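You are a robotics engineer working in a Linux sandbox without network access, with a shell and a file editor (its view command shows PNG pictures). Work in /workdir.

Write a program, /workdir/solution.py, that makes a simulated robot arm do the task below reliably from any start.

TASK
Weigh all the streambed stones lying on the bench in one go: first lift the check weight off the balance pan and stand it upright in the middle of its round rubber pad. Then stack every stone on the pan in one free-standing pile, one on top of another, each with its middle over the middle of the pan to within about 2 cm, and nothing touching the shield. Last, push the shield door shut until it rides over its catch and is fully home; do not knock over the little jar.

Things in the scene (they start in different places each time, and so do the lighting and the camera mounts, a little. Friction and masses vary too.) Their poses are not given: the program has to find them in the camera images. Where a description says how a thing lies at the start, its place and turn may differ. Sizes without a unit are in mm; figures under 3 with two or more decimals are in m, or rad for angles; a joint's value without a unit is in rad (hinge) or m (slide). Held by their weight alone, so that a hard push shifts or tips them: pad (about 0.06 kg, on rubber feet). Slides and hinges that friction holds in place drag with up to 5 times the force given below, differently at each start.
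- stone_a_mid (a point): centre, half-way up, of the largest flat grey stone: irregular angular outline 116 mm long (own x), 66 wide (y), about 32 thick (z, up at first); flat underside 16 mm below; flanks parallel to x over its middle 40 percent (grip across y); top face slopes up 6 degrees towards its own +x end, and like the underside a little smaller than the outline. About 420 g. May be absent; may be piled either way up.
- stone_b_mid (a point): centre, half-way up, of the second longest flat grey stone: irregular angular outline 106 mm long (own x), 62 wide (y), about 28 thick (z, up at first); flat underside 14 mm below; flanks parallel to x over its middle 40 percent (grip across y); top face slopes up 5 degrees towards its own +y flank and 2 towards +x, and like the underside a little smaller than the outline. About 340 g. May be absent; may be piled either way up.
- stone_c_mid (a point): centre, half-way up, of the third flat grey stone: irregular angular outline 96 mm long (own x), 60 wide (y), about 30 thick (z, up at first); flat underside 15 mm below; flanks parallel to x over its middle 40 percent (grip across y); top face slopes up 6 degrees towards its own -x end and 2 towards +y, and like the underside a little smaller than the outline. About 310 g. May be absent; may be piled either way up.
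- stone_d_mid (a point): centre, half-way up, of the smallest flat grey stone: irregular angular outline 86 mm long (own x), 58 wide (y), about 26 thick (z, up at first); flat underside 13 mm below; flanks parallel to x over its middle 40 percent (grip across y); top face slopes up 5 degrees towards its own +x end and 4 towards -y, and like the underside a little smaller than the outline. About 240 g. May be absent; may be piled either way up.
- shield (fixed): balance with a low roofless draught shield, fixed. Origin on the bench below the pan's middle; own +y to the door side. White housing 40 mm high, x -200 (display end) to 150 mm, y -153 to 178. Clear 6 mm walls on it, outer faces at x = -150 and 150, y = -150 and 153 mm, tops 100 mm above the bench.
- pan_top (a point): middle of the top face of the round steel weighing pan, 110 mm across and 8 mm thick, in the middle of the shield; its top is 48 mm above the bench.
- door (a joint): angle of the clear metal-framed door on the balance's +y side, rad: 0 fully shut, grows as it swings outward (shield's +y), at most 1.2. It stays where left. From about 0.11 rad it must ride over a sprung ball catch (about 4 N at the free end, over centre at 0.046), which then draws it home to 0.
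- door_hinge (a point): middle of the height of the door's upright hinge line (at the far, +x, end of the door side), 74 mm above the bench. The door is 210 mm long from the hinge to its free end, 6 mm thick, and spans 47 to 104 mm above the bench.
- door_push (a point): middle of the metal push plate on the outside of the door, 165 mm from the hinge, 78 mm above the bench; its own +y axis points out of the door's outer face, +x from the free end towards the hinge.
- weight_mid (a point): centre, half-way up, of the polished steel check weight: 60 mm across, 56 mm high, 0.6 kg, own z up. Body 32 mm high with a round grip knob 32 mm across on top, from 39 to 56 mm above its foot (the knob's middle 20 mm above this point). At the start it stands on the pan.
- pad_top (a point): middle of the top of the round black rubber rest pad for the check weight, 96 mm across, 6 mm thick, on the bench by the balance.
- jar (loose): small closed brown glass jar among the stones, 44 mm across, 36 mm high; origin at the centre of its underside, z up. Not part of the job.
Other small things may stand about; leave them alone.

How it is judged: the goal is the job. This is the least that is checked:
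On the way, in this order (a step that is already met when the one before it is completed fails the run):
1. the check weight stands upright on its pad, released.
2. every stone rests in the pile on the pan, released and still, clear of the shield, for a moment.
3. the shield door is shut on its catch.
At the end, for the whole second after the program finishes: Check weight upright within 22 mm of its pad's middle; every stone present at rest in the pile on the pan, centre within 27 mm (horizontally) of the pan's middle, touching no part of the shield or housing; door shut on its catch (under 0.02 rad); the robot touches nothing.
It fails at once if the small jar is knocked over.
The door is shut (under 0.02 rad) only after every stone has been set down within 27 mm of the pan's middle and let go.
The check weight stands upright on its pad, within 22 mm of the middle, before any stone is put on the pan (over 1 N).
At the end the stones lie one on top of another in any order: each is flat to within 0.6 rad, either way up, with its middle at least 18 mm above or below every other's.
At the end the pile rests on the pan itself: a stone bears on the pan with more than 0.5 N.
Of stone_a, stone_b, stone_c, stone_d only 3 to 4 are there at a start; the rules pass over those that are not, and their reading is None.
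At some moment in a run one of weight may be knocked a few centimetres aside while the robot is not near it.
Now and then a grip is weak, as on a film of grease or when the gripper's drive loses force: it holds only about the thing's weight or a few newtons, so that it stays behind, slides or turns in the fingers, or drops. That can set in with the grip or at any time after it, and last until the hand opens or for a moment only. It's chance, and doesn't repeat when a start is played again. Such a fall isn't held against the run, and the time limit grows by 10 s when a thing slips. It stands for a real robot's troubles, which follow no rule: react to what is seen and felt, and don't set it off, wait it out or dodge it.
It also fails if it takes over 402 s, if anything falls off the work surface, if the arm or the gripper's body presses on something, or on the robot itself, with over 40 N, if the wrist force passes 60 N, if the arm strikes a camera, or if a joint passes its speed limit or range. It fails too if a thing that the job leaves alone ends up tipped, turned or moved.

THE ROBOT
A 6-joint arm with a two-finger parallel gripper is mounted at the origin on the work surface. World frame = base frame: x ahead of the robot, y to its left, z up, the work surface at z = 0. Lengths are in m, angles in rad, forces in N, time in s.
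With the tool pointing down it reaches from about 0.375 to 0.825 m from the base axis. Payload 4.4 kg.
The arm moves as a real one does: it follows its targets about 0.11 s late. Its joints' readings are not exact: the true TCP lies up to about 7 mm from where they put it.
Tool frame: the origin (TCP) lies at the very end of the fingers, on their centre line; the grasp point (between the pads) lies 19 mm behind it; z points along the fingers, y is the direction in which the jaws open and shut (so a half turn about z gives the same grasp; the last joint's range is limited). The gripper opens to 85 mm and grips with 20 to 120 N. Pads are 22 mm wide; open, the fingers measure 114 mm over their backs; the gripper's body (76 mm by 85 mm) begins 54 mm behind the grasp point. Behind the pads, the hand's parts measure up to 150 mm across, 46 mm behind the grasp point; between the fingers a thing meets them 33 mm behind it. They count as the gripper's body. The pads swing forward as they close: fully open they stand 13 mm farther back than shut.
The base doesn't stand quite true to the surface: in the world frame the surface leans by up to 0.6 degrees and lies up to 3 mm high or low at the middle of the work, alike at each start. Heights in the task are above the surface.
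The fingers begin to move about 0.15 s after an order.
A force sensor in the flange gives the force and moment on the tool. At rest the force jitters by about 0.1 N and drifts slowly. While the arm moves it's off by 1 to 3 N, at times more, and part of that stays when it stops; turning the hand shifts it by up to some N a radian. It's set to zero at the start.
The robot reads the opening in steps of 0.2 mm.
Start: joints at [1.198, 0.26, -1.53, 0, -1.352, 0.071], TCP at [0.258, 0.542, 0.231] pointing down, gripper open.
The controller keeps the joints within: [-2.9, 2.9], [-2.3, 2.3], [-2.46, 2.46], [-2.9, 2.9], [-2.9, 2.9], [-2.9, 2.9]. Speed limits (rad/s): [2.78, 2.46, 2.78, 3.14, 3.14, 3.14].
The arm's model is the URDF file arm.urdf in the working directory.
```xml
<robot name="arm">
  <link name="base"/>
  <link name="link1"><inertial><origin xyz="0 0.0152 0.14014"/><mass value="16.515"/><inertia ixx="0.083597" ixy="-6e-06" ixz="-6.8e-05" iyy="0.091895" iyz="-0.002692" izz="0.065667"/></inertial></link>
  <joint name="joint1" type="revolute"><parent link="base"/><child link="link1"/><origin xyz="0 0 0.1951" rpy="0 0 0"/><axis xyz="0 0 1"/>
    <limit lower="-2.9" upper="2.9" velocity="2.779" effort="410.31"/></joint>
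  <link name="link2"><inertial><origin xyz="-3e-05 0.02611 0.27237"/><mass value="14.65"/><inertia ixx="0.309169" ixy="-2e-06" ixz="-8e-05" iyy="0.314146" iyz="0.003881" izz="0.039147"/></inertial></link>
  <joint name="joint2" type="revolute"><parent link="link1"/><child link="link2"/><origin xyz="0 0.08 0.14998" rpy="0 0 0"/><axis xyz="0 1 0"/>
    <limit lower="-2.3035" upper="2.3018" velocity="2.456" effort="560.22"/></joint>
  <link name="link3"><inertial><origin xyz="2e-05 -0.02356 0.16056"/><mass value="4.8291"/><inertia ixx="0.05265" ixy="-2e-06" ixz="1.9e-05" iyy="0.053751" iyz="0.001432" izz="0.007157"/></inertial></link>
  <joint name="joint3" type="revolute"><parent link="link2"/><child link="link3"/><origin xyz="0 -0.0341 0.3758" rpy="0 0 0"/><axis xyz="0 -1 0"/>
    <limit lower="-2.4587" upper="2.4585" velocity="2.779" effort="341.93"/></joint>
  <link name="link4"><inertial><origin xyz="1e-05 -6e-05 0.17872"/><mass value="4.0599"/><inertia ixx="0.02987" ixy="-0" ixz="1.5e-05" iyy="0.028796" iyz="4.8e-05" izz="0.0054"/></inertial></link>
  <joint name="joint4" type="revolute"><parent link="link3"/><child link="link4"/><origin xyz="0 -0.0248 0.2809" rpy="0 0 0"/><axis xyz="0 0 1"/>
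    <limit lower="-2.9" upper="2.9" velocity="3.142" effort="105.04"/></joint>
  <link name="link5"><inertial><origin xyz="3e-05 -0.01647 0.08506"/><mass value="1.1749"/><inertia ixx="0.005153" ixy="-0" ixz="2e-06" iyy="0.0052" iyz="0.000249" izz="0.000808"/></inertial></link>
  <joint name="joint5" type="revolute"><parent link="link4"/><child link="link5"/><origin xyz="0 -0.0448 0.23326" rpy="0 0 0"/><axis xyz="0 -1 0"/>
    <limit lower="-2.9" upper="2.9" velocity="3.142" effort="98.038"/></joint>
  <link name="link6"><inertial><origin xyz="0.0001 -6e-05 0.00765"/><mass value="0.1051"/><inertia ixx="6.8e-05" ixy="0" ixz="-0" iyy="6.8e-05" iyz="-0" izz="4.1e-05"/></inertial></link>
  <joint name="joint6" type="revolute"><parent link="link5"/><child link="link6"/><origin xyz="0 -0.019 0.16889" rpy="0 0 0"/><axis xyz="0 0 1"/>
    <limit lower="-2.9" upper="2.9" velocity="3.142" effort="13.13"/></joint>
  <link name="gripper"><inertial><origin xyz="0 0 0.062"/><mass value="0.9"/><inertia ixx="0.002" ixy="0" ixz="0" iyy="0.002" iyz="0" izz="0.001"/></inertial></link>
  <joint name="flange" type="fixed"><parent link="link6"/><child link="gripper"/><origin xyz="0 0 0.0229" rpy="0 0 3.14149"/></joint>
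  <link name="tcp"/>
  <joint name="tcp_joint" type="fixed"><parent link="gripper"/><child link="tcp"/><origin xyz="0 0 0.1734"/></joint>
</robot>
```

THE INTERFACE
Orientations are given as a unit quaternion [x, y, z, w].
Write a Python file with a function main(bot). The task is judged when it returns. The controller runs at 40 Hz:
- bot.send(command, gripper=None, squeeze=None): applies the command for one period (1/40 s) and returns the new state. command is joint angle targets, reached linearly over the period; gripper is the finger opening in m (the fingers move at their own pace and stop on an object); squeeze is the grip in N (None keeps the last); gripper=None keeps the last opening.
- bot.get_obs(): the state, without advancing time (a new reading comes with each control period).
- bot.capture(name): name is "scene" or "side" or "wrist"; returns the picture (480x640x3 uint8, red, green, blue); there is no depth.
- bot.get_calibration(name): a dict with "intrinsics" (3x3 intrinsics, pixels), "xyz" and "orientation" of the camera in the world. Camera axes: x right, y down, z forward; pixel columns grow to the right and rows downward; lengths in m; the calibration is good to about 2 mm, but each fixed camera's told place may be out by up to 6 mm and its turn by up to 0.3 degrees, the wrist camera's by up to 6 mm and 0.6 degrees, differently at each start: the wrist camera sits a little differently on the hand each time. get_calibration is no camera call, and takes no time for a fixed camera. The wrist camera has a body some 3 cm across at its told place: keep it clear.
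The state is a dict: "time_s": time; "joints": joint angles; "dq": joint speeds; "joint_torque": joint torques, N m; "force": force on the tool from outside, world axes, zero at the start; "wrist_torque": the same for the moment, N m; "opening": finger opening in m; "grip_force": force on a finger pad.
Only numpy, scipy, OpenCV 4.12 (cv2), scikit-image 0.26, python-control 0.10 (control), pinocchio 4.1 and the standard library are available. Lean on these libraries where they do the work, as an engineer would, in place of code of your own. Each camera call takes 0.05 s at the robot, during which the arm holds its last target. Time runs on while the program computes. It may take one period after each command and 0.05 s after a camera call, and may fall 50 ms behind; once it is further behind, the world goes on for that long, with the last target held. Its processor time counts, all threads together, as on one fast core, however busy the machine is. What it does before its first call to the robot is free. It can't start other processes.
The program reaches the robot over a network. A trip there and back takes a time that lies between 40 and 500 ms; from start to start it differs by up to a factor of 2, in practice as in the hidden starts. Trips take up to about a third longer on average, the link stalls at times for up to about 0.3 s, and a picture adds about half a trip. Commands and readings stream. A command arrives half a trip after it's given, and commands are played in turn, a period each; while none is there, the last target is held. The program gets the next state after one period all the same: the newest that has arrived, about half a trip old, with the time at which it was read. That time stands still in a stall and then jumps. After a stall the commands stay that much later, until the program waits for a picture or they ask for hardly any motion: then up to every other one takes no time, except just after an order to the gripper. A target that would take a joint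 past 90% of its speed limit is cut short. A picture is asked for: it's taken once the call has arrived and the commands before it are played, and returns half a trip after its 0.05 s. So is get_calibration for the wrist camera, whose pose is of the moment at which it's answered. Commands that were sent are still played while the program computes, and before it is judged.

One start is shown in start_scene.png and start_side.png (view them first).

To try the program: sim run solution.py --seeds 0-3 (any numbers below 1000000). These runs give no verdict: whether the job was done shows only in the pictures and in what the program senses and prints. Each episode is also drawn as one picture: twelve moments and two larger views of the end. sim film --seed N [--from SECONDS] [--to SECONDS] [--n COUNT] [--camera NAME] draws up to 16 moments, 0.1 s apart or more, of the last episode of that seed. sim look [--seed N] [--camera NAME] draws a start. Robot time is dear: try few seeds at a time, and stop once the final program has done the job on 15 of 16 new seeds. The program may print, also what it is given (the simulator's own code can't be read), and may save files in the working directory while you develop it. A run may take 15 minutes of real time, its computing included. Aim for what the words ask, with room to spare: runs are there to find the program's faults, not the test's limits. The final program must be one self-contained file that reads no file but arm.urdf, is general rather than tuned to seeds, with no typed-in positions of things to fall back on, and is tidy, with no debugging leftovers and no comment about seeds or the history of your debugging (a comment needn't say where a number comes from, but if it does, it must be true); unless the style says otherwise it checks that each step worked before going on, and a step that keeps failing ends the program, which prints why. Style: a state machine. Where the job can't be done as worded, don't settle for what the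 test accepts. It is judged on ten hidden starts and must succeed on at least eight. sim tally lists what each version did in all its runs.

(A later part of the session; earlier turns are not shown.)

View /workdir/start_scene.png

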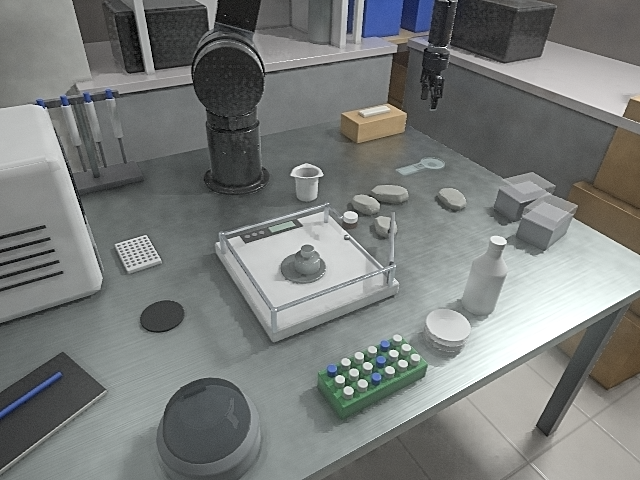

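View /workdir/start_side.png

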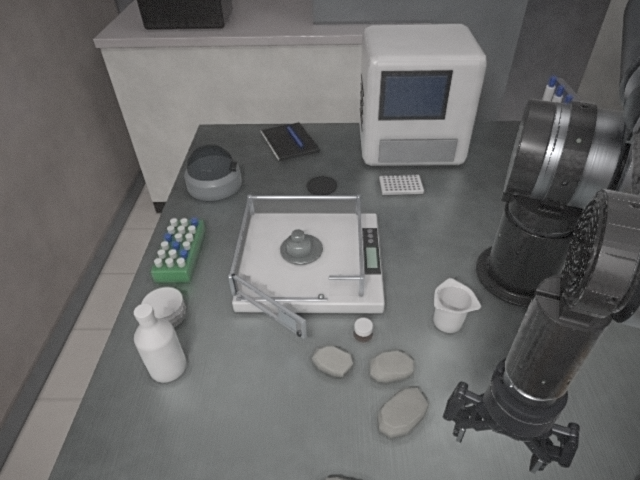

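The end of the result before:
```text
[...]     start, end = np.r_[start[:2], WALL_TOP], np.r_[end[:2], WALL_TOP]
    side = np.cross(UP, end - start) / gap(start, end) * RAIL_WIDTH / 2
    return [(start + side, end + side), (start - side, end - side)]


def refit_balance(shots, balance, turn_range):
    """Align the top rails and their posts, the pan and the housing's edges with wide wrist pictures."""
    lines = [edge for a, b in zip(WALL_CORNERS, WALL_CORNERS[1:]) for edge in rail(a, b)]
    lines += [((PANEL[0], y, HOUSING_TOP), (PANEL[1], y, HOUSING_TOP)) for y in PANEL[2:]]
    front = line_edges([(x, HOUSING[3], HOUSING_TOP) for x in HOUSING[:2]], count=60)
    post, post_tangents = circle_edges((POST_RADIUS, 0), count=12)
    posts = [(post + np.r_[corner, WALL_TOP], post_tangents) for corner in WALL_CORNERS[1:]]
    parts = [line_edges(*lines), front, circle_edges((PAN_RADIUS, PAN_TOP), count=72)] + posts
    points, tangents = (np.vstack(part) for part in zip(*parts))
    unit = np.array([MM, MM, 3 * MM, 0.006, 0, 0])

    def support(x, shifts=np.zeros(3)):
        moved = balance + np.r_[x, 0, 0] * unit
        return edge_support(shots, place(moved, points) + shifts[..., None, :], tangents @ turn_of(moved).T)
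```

```bash
cd /workdir && md5sum solution.py && sim run solution.py --seeds 300-305 | tee g1.txt | grep -v -E "s  (choose|check_|set_|pick_|spot|measure|survey|finish|shut|swing)[a-z_]*$|printed"
```

```text
43ca2ca67c5b7460433284bf50a89c51  solution.py
seed 300: ran (205.08 s, 4.02 s of it while the program computed)
  peaks (forces smoothed over 0.04 s; joint_speed as a share of its limit): {'wrist_N': 23.63, 'joint_speed': 0.68}
             the weight stands 1 mm from the pad's middle
             stones still to pile: b, d, a
             stone a lies 2 mm from the pan's middle
             stone b lies 2 mm from the pan's middle
             stone d lies 2 mm from the pan's middle
             stones still to pile: none
             the door stands at -0.004 rad
    203.6 s  done: 3 stones piled, weight on its pad, door shut
seed 301: ran (228.34 s, 5.08 s of it while the program computed)
  peaks (forces smoothed over 0.04 s; joint_speed as a share of its limit): {'wrist_N': 31.36, 'joint_speed': 0.68}
             the weight stands 0 mm from the pad's middle
             stones still to pile: b, c, a, d
             stone a lies 1 mm from the pan's middle
             stone b lies 2 mm from the pan's middle
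             stone c lies 2 mm from the pan's middle
             stone d lies 1 mm from the pan's middle
             the door stands at -0.008 rad
    226.8 s  done: 4 stones piled, weight on its pad, door shut
seed 302: ran (207.79 s, 4.17 s of it while the program computed)
  peaks (forces smoothed over 0.04 s; joint_speed as a share of its limit): {'wrist_N': 26.03, 'joint_speed': 0.68}
             the weight stands 1 mm from the pad's middle
             stones still to pile: a, c, b
             stone a lies 3 mm from the pan's middle
             stone b lies 0 mm from the pan's middle
             stone c lies 2 mm from the pan's middle
             stones still to pile: none
             the door stands at -0.016 rad
    206.3 s  done: 3 stones piled, weight on its pad, door shut
seed 303: ran (212.67 s, 3.77 s of it while the program computed)
  peaks (forces smoothed over 0.04 s; joint_speed as a share of its limit): {'wrist_N': 28.09, 'joint_speed': 0.68}
             the weight stands 6 mm from the pad's middle
             stones still to pile: b, c, a
             stone a lies 3 mm from the pan's middle
             stone b lies 1 mm from the pan's middle
             stone c lies 2 mm from the pan's middle
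             stones still to pile: none
             the door stands at 0.000 rad
    211.2 s  done: 3 stones piled, weight on its pad, door shut
seed 304: ran (228.37 s, 4.21 s of it while the program computed)
  peaks (forces smoothed over 0.04 s; joint_speed as a share of its limit): {'wrist_N': 27.8, 'joint_speed': 0.68}
             the weight stands 2 mm from the pad's middle
             stones still to pile: d, a, c
             stone a lies 4 mm from the pan's middle
             stone c lies 1 mm from the pan's middle
             stone d lies 1 mm from the pan's middle
             stones still to pile: none
             the door stands at -0.006 rad
    226.8 s  done: 3 stones piled, weight on its pad, door shut
seed 305: ran (214.97 s, 4.19 s of it while the program computed)
  peaks (forces smoothed over 0.04 s; joint_speed as a share of its limit): {'wrist_N': 27.01, 'joint_speed': 0.68}
             the weight stands 2 mm from the pad's middle
             stones still to pile: c, a, b
             stone a lies 7 mm from the pan's middle
             stone b lies 1 mm from the pan's middle
             stone c lies 1 mm from the pan's middle
             stones still to pile: none
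             the door stands at -0.004 rad
    213.4 s  done: 3 stones piled, weight on its pad, door shut
seed 300 drawn, picture: /workdir/pics/film_123_300.png
seed 301 drawn, picture: /workdir/pics/film_123_301.png
seed 302 drawn, picture: /workdir/pics/film_123_302.png
seed 303 drawn, picture: /workdir/pics/film_123_303.png
seed 304 drawn, picture: /workdir/pics/film_123_304.png
seed 305 drawn, picture: /workdir/pics/film_123_305.png
6 run
```

```bash
cd /workdir && sim run solution.py --seeds 306-310 | tee g2.txt | grep -v -E "s  (choose|check_|set_|pick_|spot|measure|survey|finish|shut|swing)[a-z_]*$|printed"
```

```text
seed 306: ran (204.56 s, 4.23 s of it while the program computed)
  peaks (forces smoothed over 0.04 s; joint_speed as a share of its limit): {'wrist_N': 28.83, 'joint_speed': 0.68}
             the weight stands 1 mm from the pad's middle
             stones still to pile: c, a, d
             stone a lies 7 mm from the pan's middle
             stone c lies 2 mm from the pan's middle
             stone d lies 5 mm from the pan's middle
             stones still to pile: none
             the door stands at -0.008 rad
    203.0 s  done: 3 stones piled, weight on its pad, door shut
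seed 307: ran (220.62 s, 4.49 s of it while the program computed)
  peaks (forces smoothed over 0.04 s; joint_speed as a share of its limit): {'wrist_N': 26.15, 'joint_speed': 0.68}
             the weight stands 1 mm from the pad's middle
             stones still to pile: c, b, a, d
             stone a lies 1 mm from the pan's middle
             stone b lies 2 mm from the pan's middle
             stone c lies 2 mm from the pan's middle
             stone d lies 0 mm from the pan's middle
             the door stands at -0.006 rad
    219.1 s  done: 4 stones piled, weight on its pad, door shut
seed 308: ran (216.92 s, 4.01 s of it while the program computed)
  peaks (forces smoothed over 0.04 s; joint_speed as a share of its limit): {'wrist_N': 26.24, 'joint_speed': 0.68}
             the weight stands 1 mm from the pad's middle
             stones still to pile: b, d, a
             stone a lies 2 mm from the pan's middle
             stone b lies 1 mm from the pan's middle
             stone d lies 0 mm from the pan's middle
             stones still to pile: none
             the door stands at -0.006 rad
    215.4 s  done: 3 stones piled, weight on its pad, door shut
seed 309: ran (203.99 s, 4.22 s of it while the program computed)
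  peaks (forces smoothed over 0.04 s; joint_speed as a share of its limit): {'wrist_N': 21.7, 'joint_speed': 0.68}
             the weight stands 3 mm from the pad's middle
             stones still to pile: d, c, b
             stone b lies 1 mm from the pan's middle
             stone c lies 2 mm from the pan's middle
             stone d lies 3 mm from the pan's middle
             stones still to pile: none
             the door stands at -0.012 rad
    202.5 s  done: 3 stones piled, weight on its pad, door shut
seed 310: ran (232.42 s, 3.72 s of it while the program computed)
  peaks (forces smoothed over 0.04 s; joint_speed as a share of its limit): {'wrist_N': 34.0, 'joint_speed': 0.68}
             the weight stands 1 mm from the pad's middle
             stones still to pile: b, a, c, d
             stone a lies 1 mm from the pan's middle
             stone b lies 2 mm from the pan's middle
             stone c lies 0 mm from the pan's middle
             stone d lies 2 mm from the pan's middle
             the door stands at -0.012 rad
    230.8 s  done: 4 stones piled, weight on its pad, door shut
seed 306 drawn, picture: /workdir/pics/film_128_306.png
seed 307 drawn, picture: /workdir/pics/film_128_307.png
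seed 308 drawn, picture: /workdir/pics/film_128_308.png
seed 309 drawn, picture: /workdir/pics/film_128_309.png
seed 310 drawn, picture: /workdir/pics/film_128_310.png
5 run
```

```bash
cd /workdir && sim run solution.py --seeds 311-315 | tee g3.txt | grep -v -E "s  (choose|check_|set_|pick_|spot|measure|survey|finish|shut|swing)[a-z_]*$|printed"
```

```text
seed 311: ran (313.9 s, 5.9 s of it while the program computed)
  peaks (forces smoothed over 0.04 s; joint_speed as a share of its limit): {'wrist_N': 32.62, 'joint_speed': 0.69}
             the weight stands 1 mm from the pad's middle
             stones still to pile: c, d, b, a
    114.0 s  set_stone failed: the load left the fingers
    115.2 s  recover
             stones still to pile: c, d, b, a
    149.2 s  set_stone failed: the load left the fingers
    150.4 s  recover
             stones still to pile: c, d, b, a
             stone a lies 2 mm from the pan's middle
             stone b lies 1 mm from the pan's middle
             stone c lies 1 mm from the pan's middle
             stone d lies 2 mm from the pan's middle
             the door stands at -0.010 rad
    312.3 s  done: 4 stones piled, weight on its pad, door shut
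seed 312: ran (279.75 s, 4.74 s of it while the program computed)
  peaks (forces smoothed over 0.04 s; joint_speed as a share of its limit): {'wrist_N': 33.91, 'joint_speed': 0.68}
             the weight stands 12 mm from the pad's middle
     64.8 s  check_weight failed: the weight is off the middle of the pad
     85.5 s  set_weight failed: the load left the fingers
             the weight stands 0 mm from the pad's middle
             stones still to pile: a, d, b, c
             stone a lies 1 mm from the pan's middle
             stone b lies 3 mm from the pan's middle
             stone c lies 1 mm from the pan's middle
             stone d lies 1 mm from the pan's middle
             the door stands at -0.012 rad
    278.1 s  done: 4 stones piled, weight on its pad, door shut
seed 313: ran (217.89 s, 3.89 s of it while the program computed)
  peaks (forces smoothed over 0.04 s; joint_speed as a share of its limit): {'wrist_N': 30.66, 'joint_speed': 0.68}
             the weight stands 1 mm from the pad's middle
             stones still to pile: d, b, c
             stone b lies 2 mm from the pan's middle
             stone c lies 2 mm from the pan's middle
             stone d lies 2 mm from the pan's middle
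             stones still to pile: none
             the door stands at -0.002 rad
    216.3 s  done: 3 stones piled, weight on its pad, door shut
seed 314: ran (235.57 s, 3.85 s of it while the program computed)
  peaks (forces smoothed over 0.04 s; joint_speed as a share of its limit): {'wrist_N': 26.77, 'joint_speed': 0.68}
             the weight stands 1 mm from the pad's middle
             stones still to pile: a, d, c, b
             stone a lies 3 mm from the pan's middle
             stone b lies 4 mm from the pan's middle
             stone c lies 1 mm from the pan's middle
             stone d lies 2 mm from the pan's middle
             the door stands at -0.008 rad
    234.0 s  done: 4 stones piled, weight on its pad, door shut
seed 315: ran (248.43 s, 4.18 s of it while the program computed)
  peaks (forces smoothed over 0.04 s; joint_speed as a share of its limit): {'wrist_N': 28.9, 'joint_speed': 0.68}
             the weight stands 7 mm from the pad's middle
             stones still to pile: d, b, c, a
             stone a lies 3 mm from the pan's middle
             stone b lies 0 mm from the pan's middle
             stone c lies 1 mm from the pan's middle
             stone d lies 2 mm from the pan's middle
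             the door stands at -0.006 rad
    246.9 s  done: 4 stones piled, weight on its pad, door shut
seed 311 drawn, picture: /workdir/pics/film_133_311.png
seed 312 drawn, picture: /workdir/pics/film_133_312.png
seed 313 drawn, picture: /workdir/pics/film_133_313.png
seed 314 drawn, picture: /workdir/pics/film_133_314.png
seed 315 drawn, picture: /workdir/pics/film_133_315.png
5 run
```

```bash
cd /workdir && python - <<'E'
import cv2,numpy as np,glob
I={s:cv2.imread(glob.glob(f'pics/film_*_{s}.png')[0]) for s in range(300,316)}
def sheet(f,n,name):
    o=[]
    for s,im in I.items():
        t=np.ascontiguousarray(f(im));cv2.putText(t,str(s),(4,t.shape[0]-8),0,.6,(0,255,255),2);o.append(t)
    cv2.imwrite(name,np.vstack([np.hstack(o[i:i+n]) for i in range(0,16,n)]))
sheet(lambda im:im[745:1125,660:1160],4,'m1.png')
sheet(lambda im:cv2.resize(np.hstack([im[60:200,40:280],im[510:650,940:1180]]),None,fx=2,fy=2,interpolation=cv2.INTER_CUBIC),2,'m2.png')
sheet(lambda im:im[770:1080,60:500],4,'m3.png')
E
sim tally; md5sum solution.py; grep -A1 -h "s  check_weight$" g?.txt >/dev/null; for f in g1 g2 g3; do awk '/^seed .*ran/{s=$2} /s  pick_weight$/{a=$1} /s  set_weight$/{p=$1-a} /s  check_weight$/{c=$1} /s  survey$/{if(c){printf "%s pick %.1f check %.1f\n",s,p,$1-c;c=0}}' $f.txt; done
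```

View /workdir/m1.png

View /workdir/m2.png

View /workdir/m3.png

```text
versions 1-10: 69 runs
version 11, dev.py: 3 runs, on seeds 6,8,27; peak wrist force 31 N, highest fall 0 mm, largest shift of a thing to be left alone 0 mm
version 12, dev.py: 2 runs, on seeds 40-41; peak wrist force 47 N, highest fall 82 mm, largest shift of a thing to be left alone 0 mm
version 13, dev.py: 2 runs, on seeds 40-41; peak wrist force 32 N, highest fall 61 mm, largest shift of a thing to be left alone 0 mm
version 14, dev.py: 1 runs, on seeds 42; peak wrist force 14 N, highest fall 0 mm, largest shift of a thing to be left alone 0 mm
version 15, dev.py: 1 runs, on seeds 42; peak wrist force 30 N, highest fall 15 mm, largest shift of a thing to be left alone 0 mm
version 16, solution.py: 10 runs, on seeds 100-109; peak wrist force 35 N, highest fall 0 mm, largest shift of a thing to be left alone 41 mm
version 17, dev.py: 10 runs, on seeds 50-56,104-106; peak wrist force 2 N, highest fall 0 mm, largest shift of a thing to be left alone 0 mm
version 18, dev.py: 3 runs, on seeds 50,105-106; peak wrist force 30 N, highest fall 6 mm, largest shift of a thing to be left alone 0 mm
version 19, solution.py: 11 runs, on seeds 200-210; peak wrist force 47 N, highest fall 0 mm, largest shift of a thing to be left alone 0 mm
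version 20, dev.py: 3 runs, on seeds 28,38,208; peak wrist force 45 N, highest fall 10 mm, largest shift of a thing to be left alone 0 mm
version 21, dev.py: 2 runs, on seeds 28,208; peak wrist force 30 N, highest fall 6 mm, largest shift of a thing to be left alone 0 mm
version 22, solution.py as it stands: 16 runs, on seeds 300-315; peak wrist force 34 N, highest fall 0 mm, largest shift of a thing to be left alone 0 mm
43ca2ca67c5b7460433284bf50a89c51  solution.py
300: pick 17.5 check 4.4
301: pick 18.2 check 3.9
302: pick 18.4 check 3.7
303: pick 18.7 check 7.8
304: pick 19.7 check 4.9
305: pick 19.2 check 4.6
306: pick 18.5 check 3.8
307: pick 18.8 check 3.7
308: pick 18.7 check 4.4
309: pick 17.9 check 3.9
310: pick 18.5 check 3.8
311: pick 20.5 check 6.2
312: pick 15.7 check 4.1
313: pick 20.7 check 5.0
314: pick 17.8 check 6.0
315: pick 22.2 check 4.6
```

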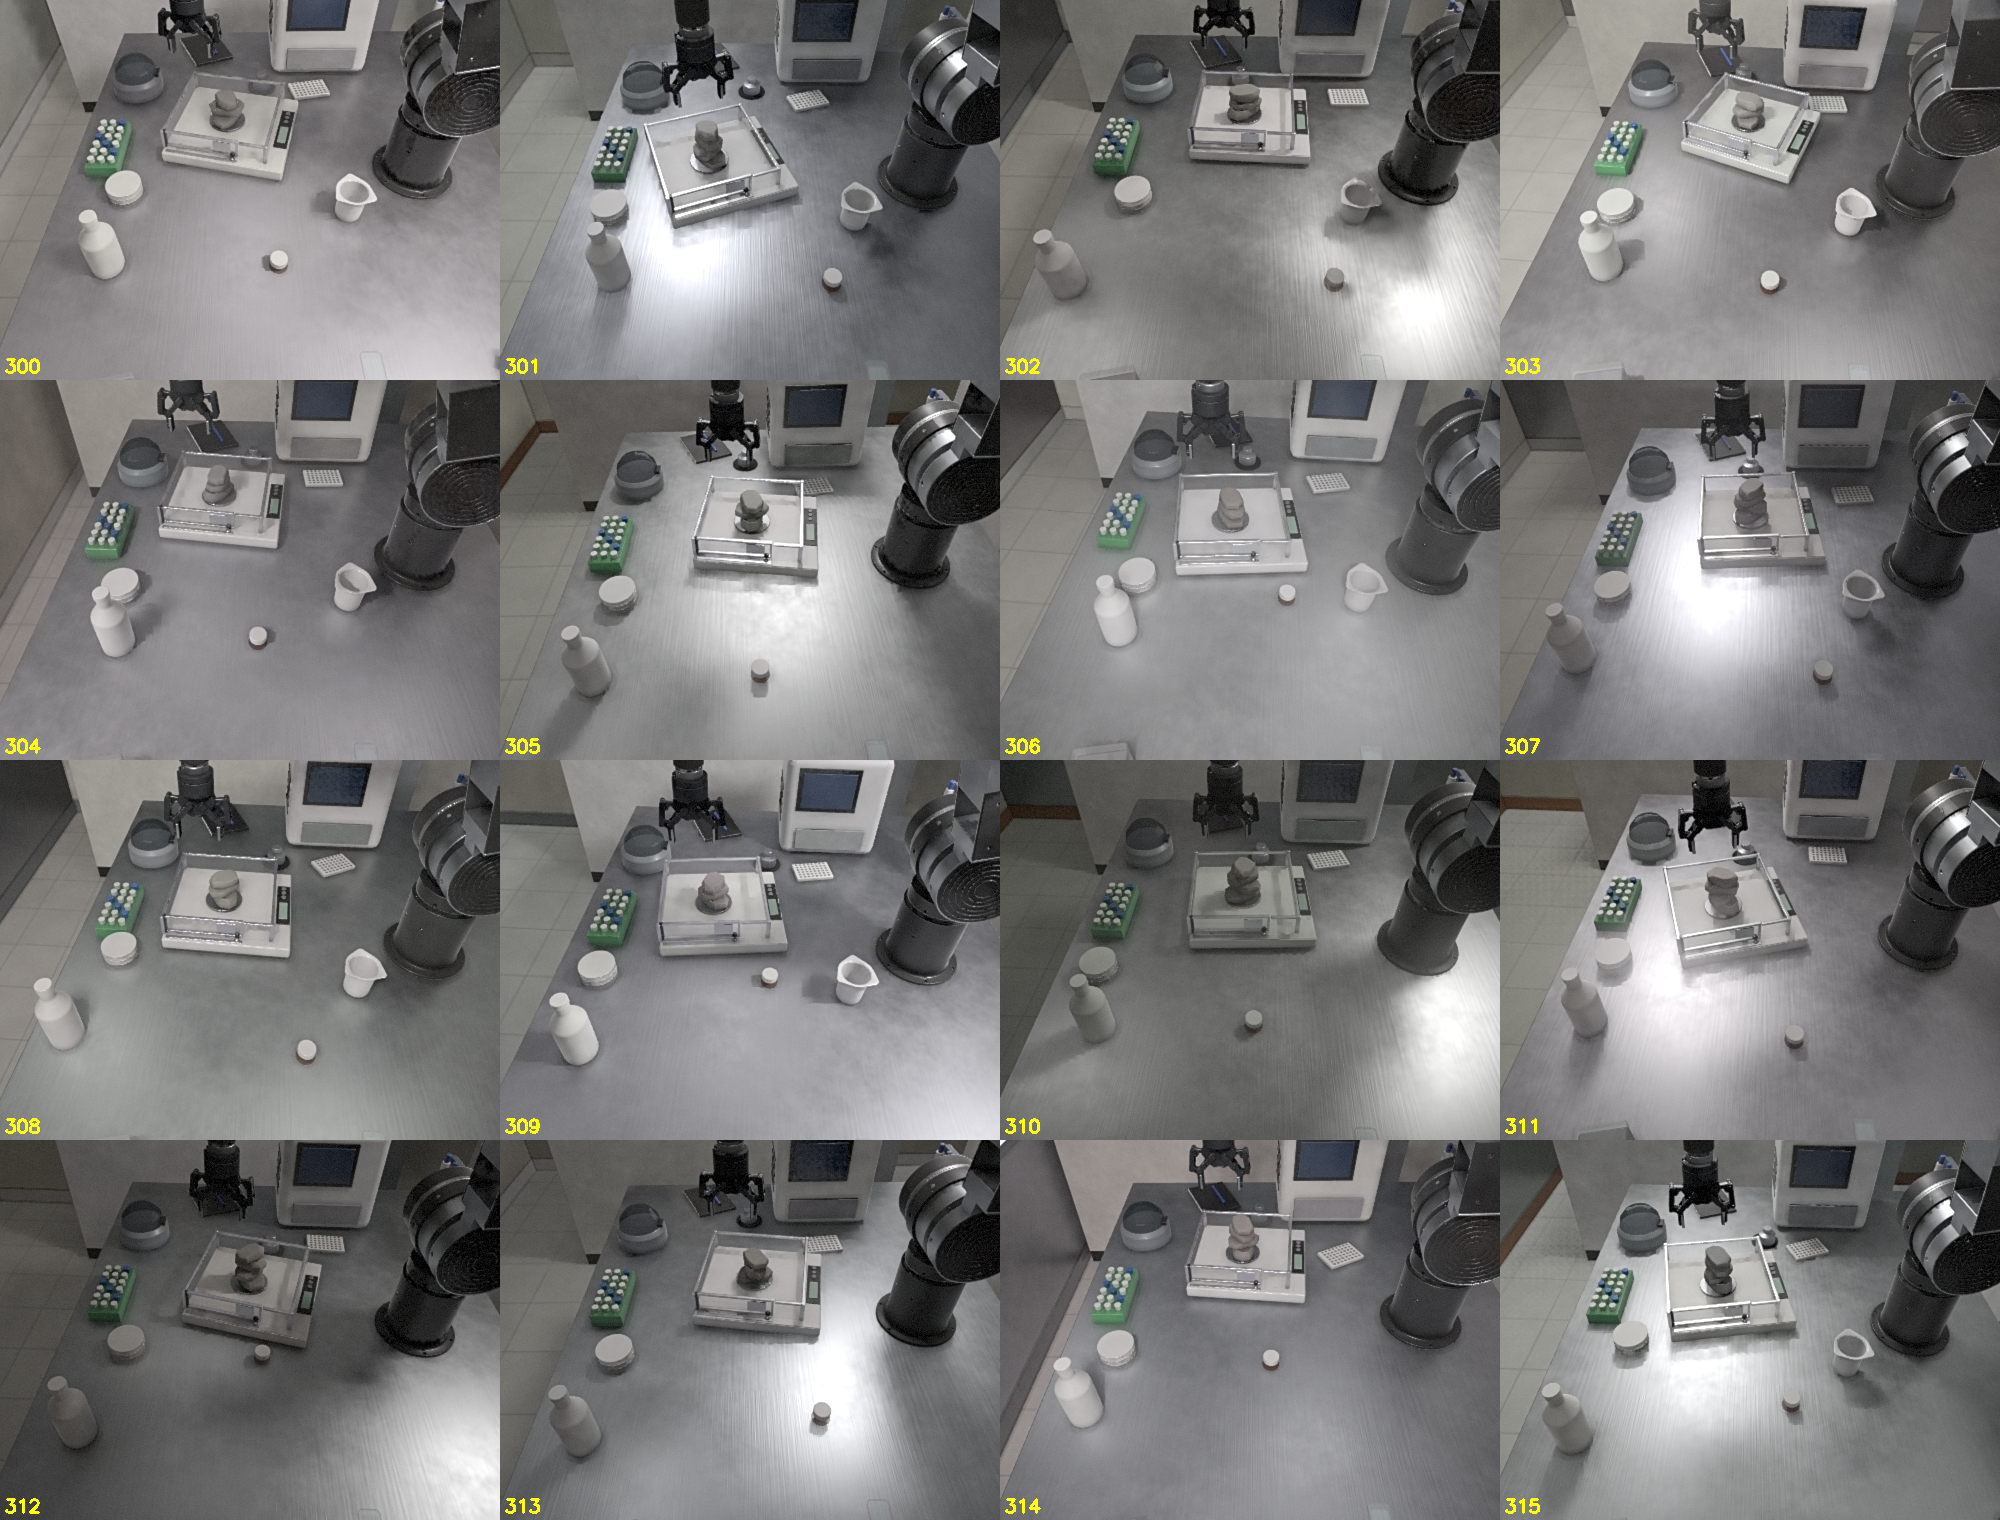

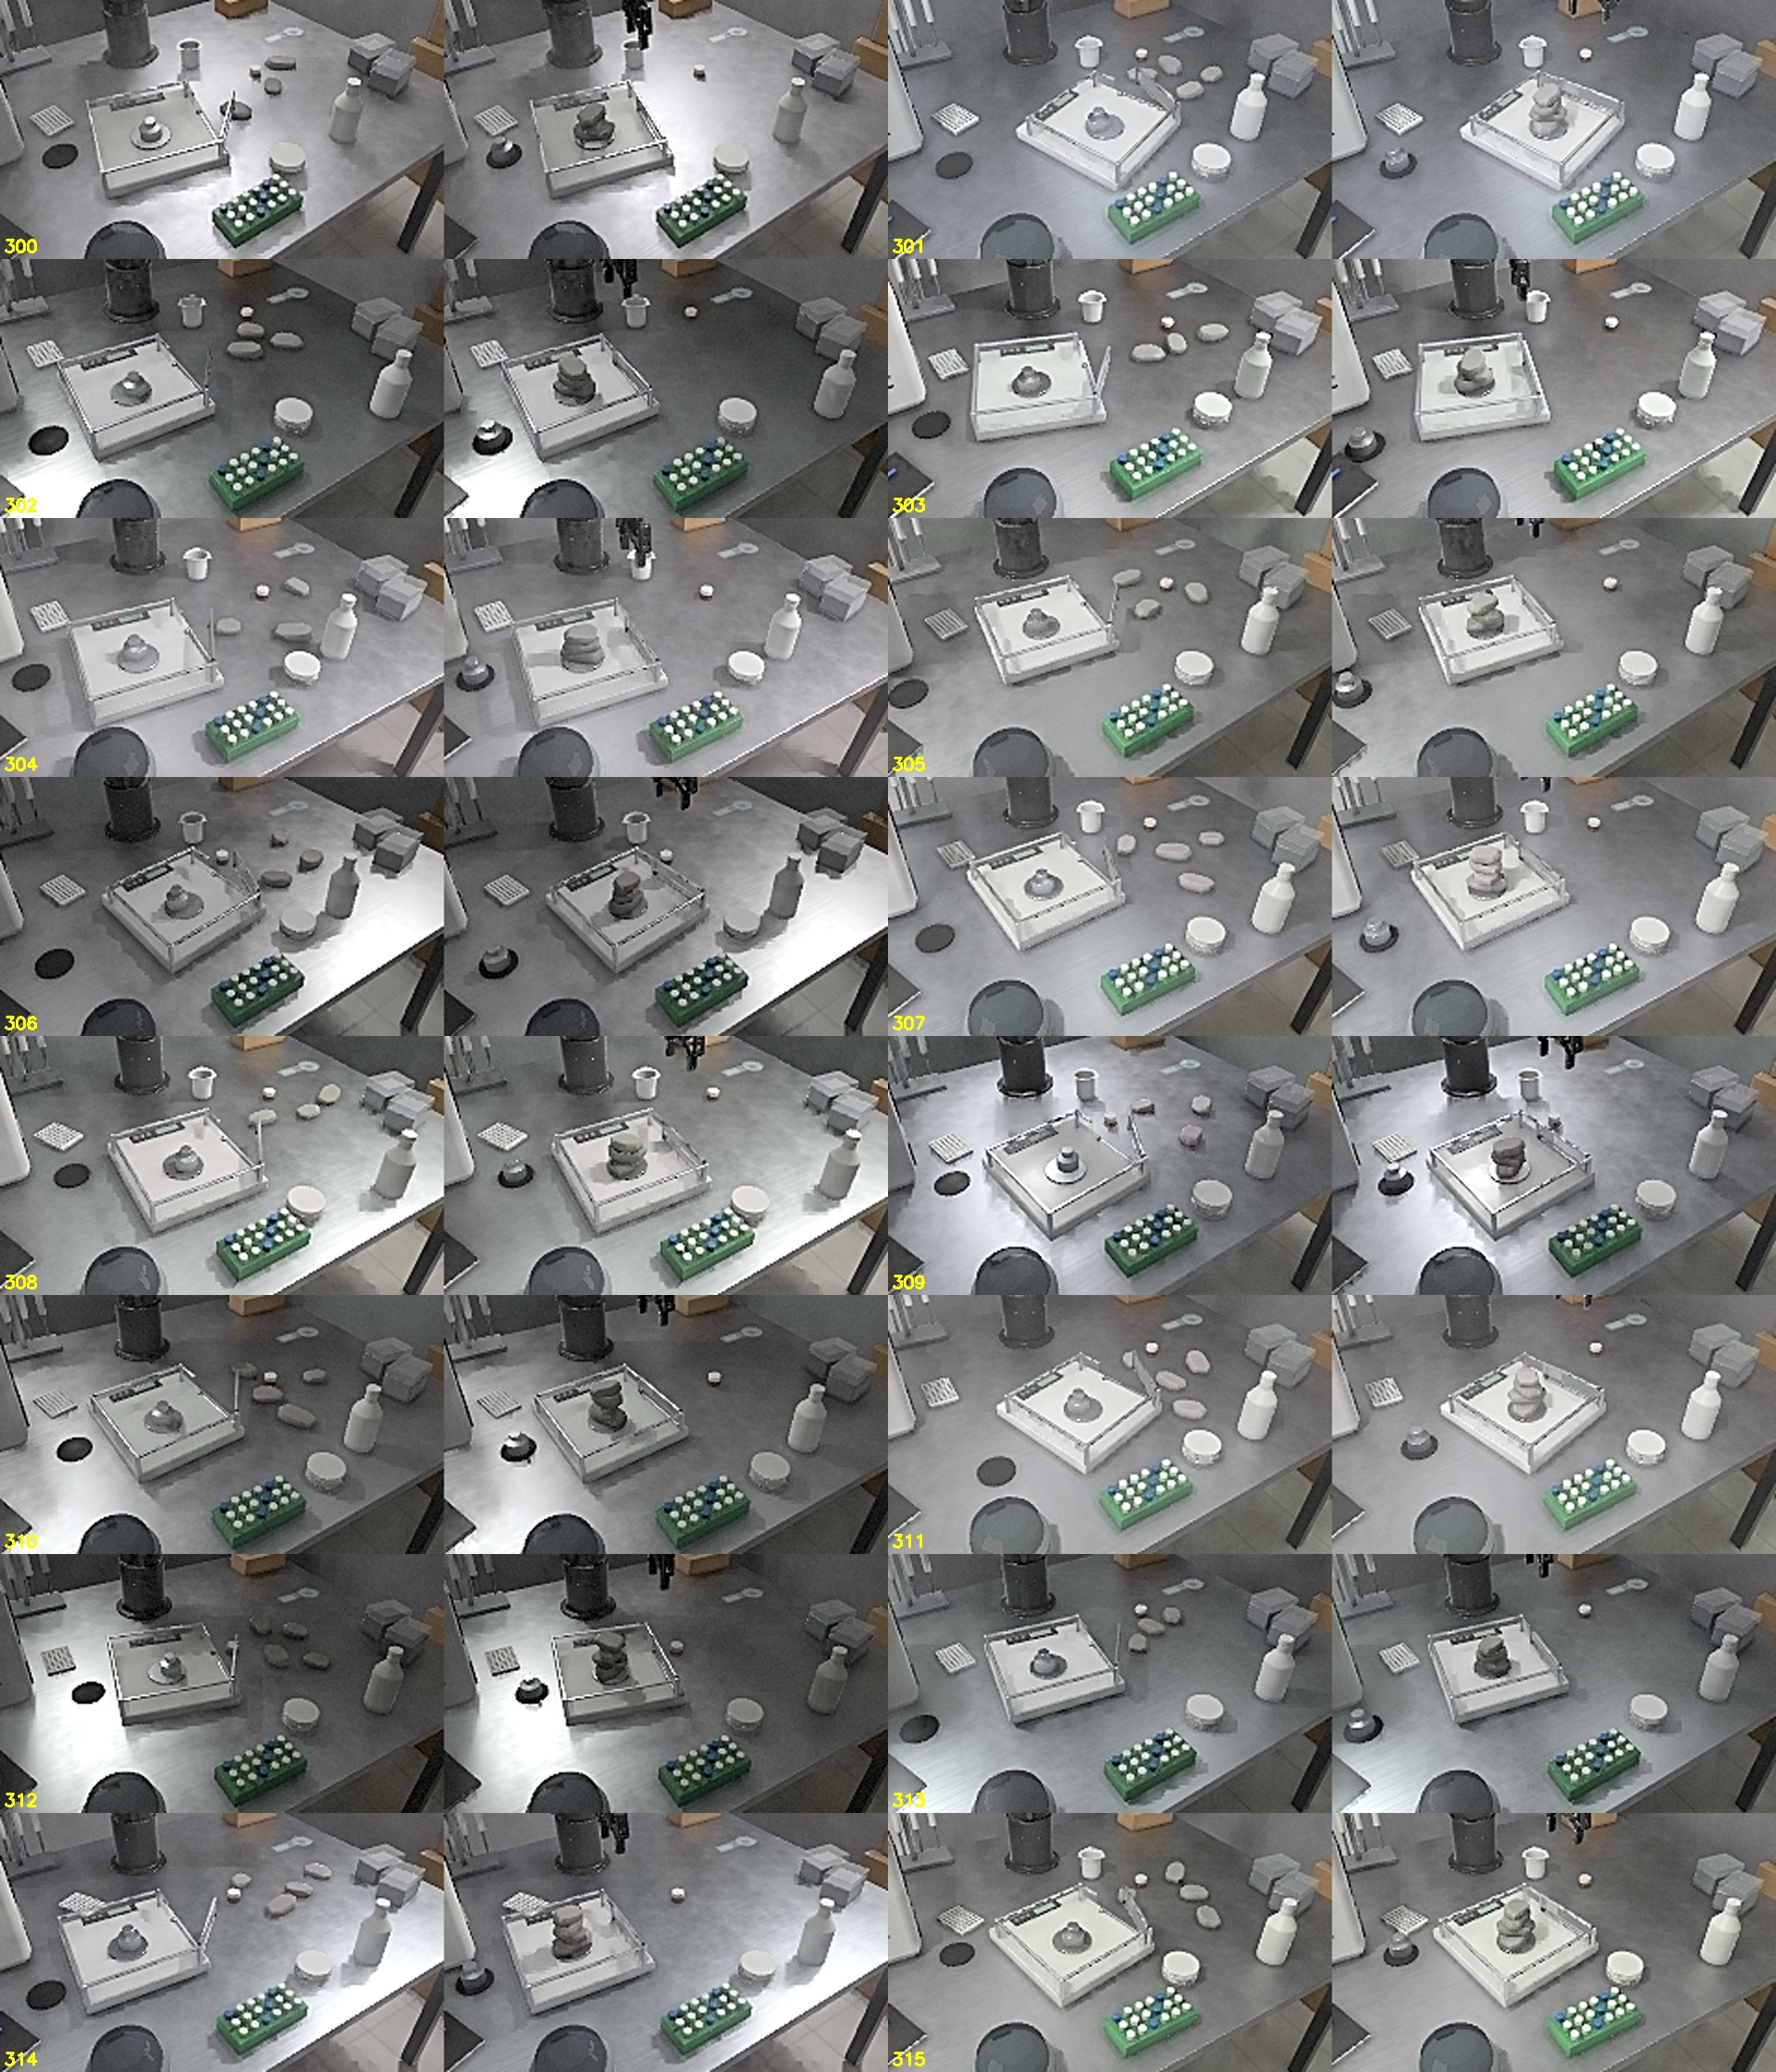

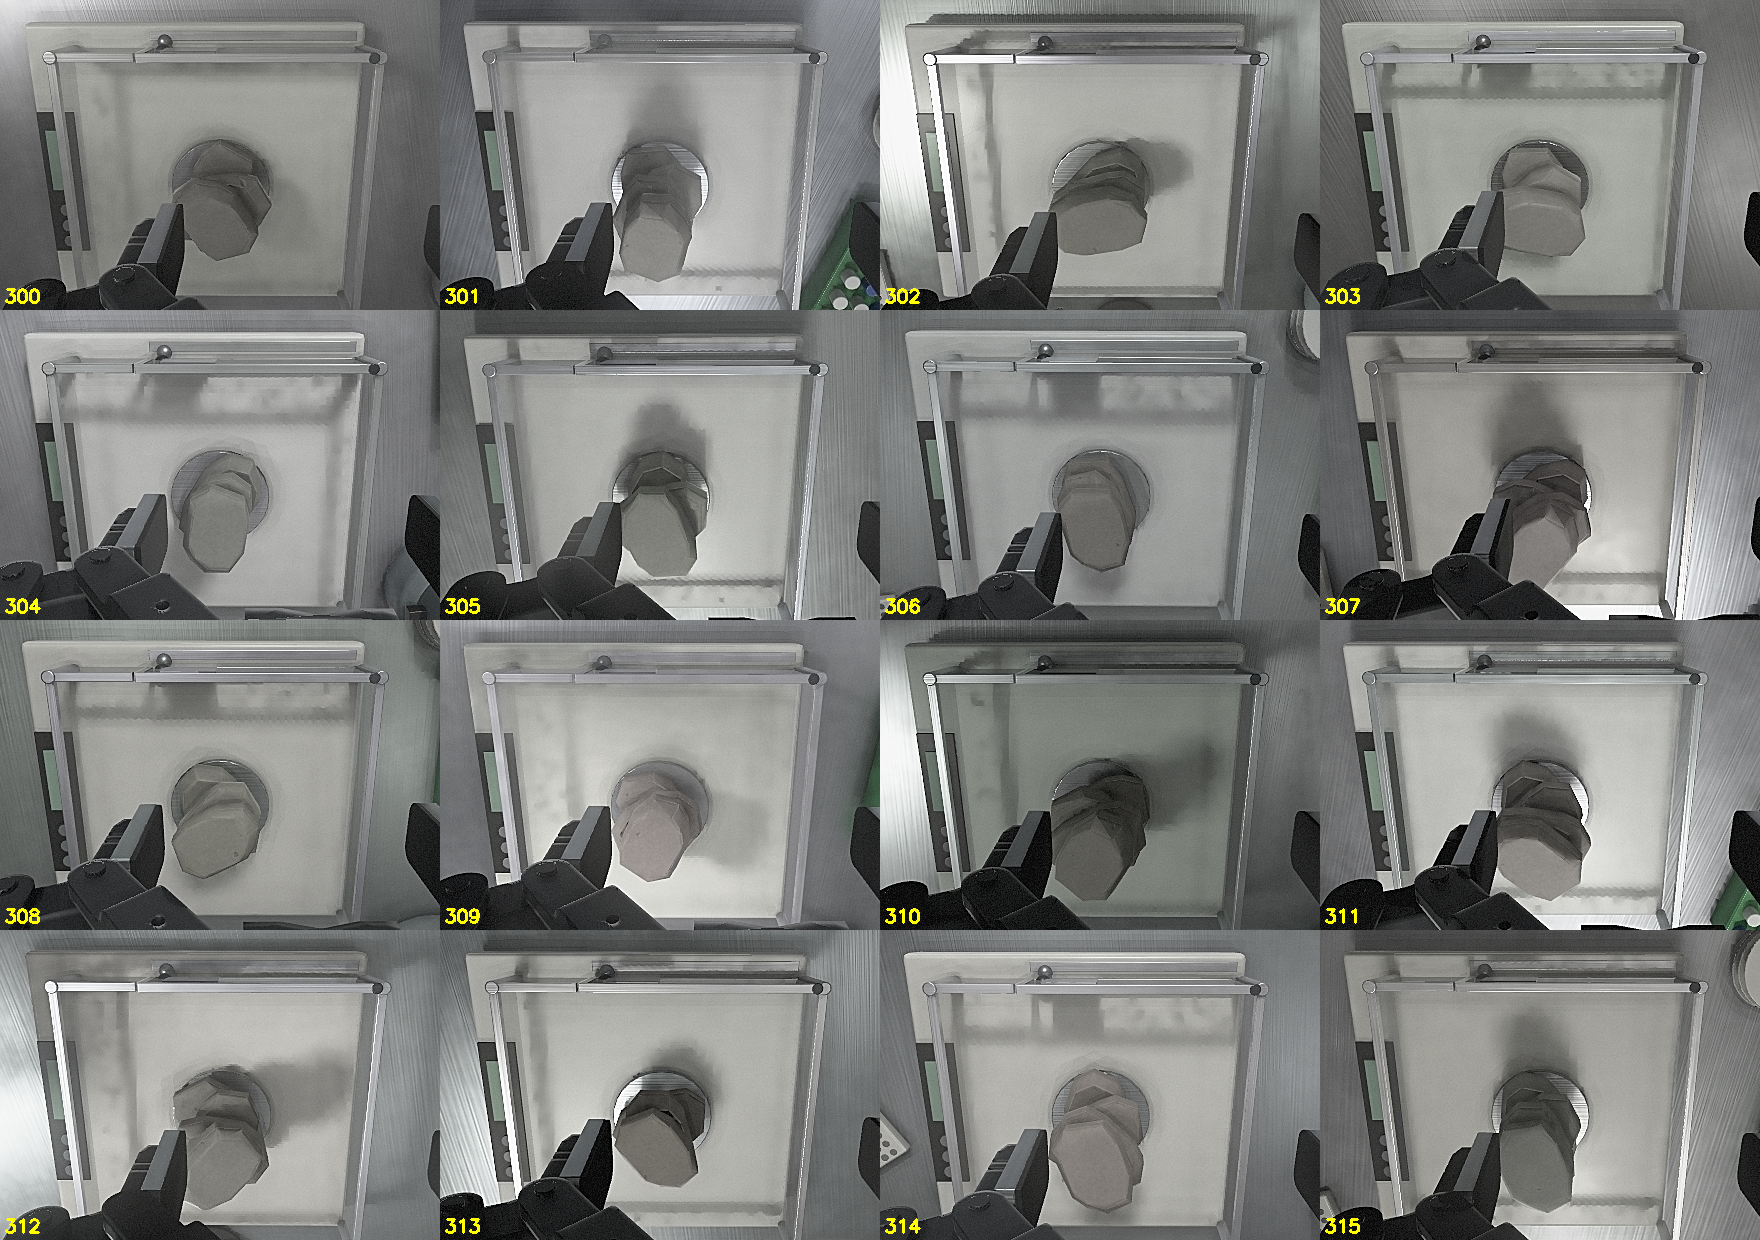

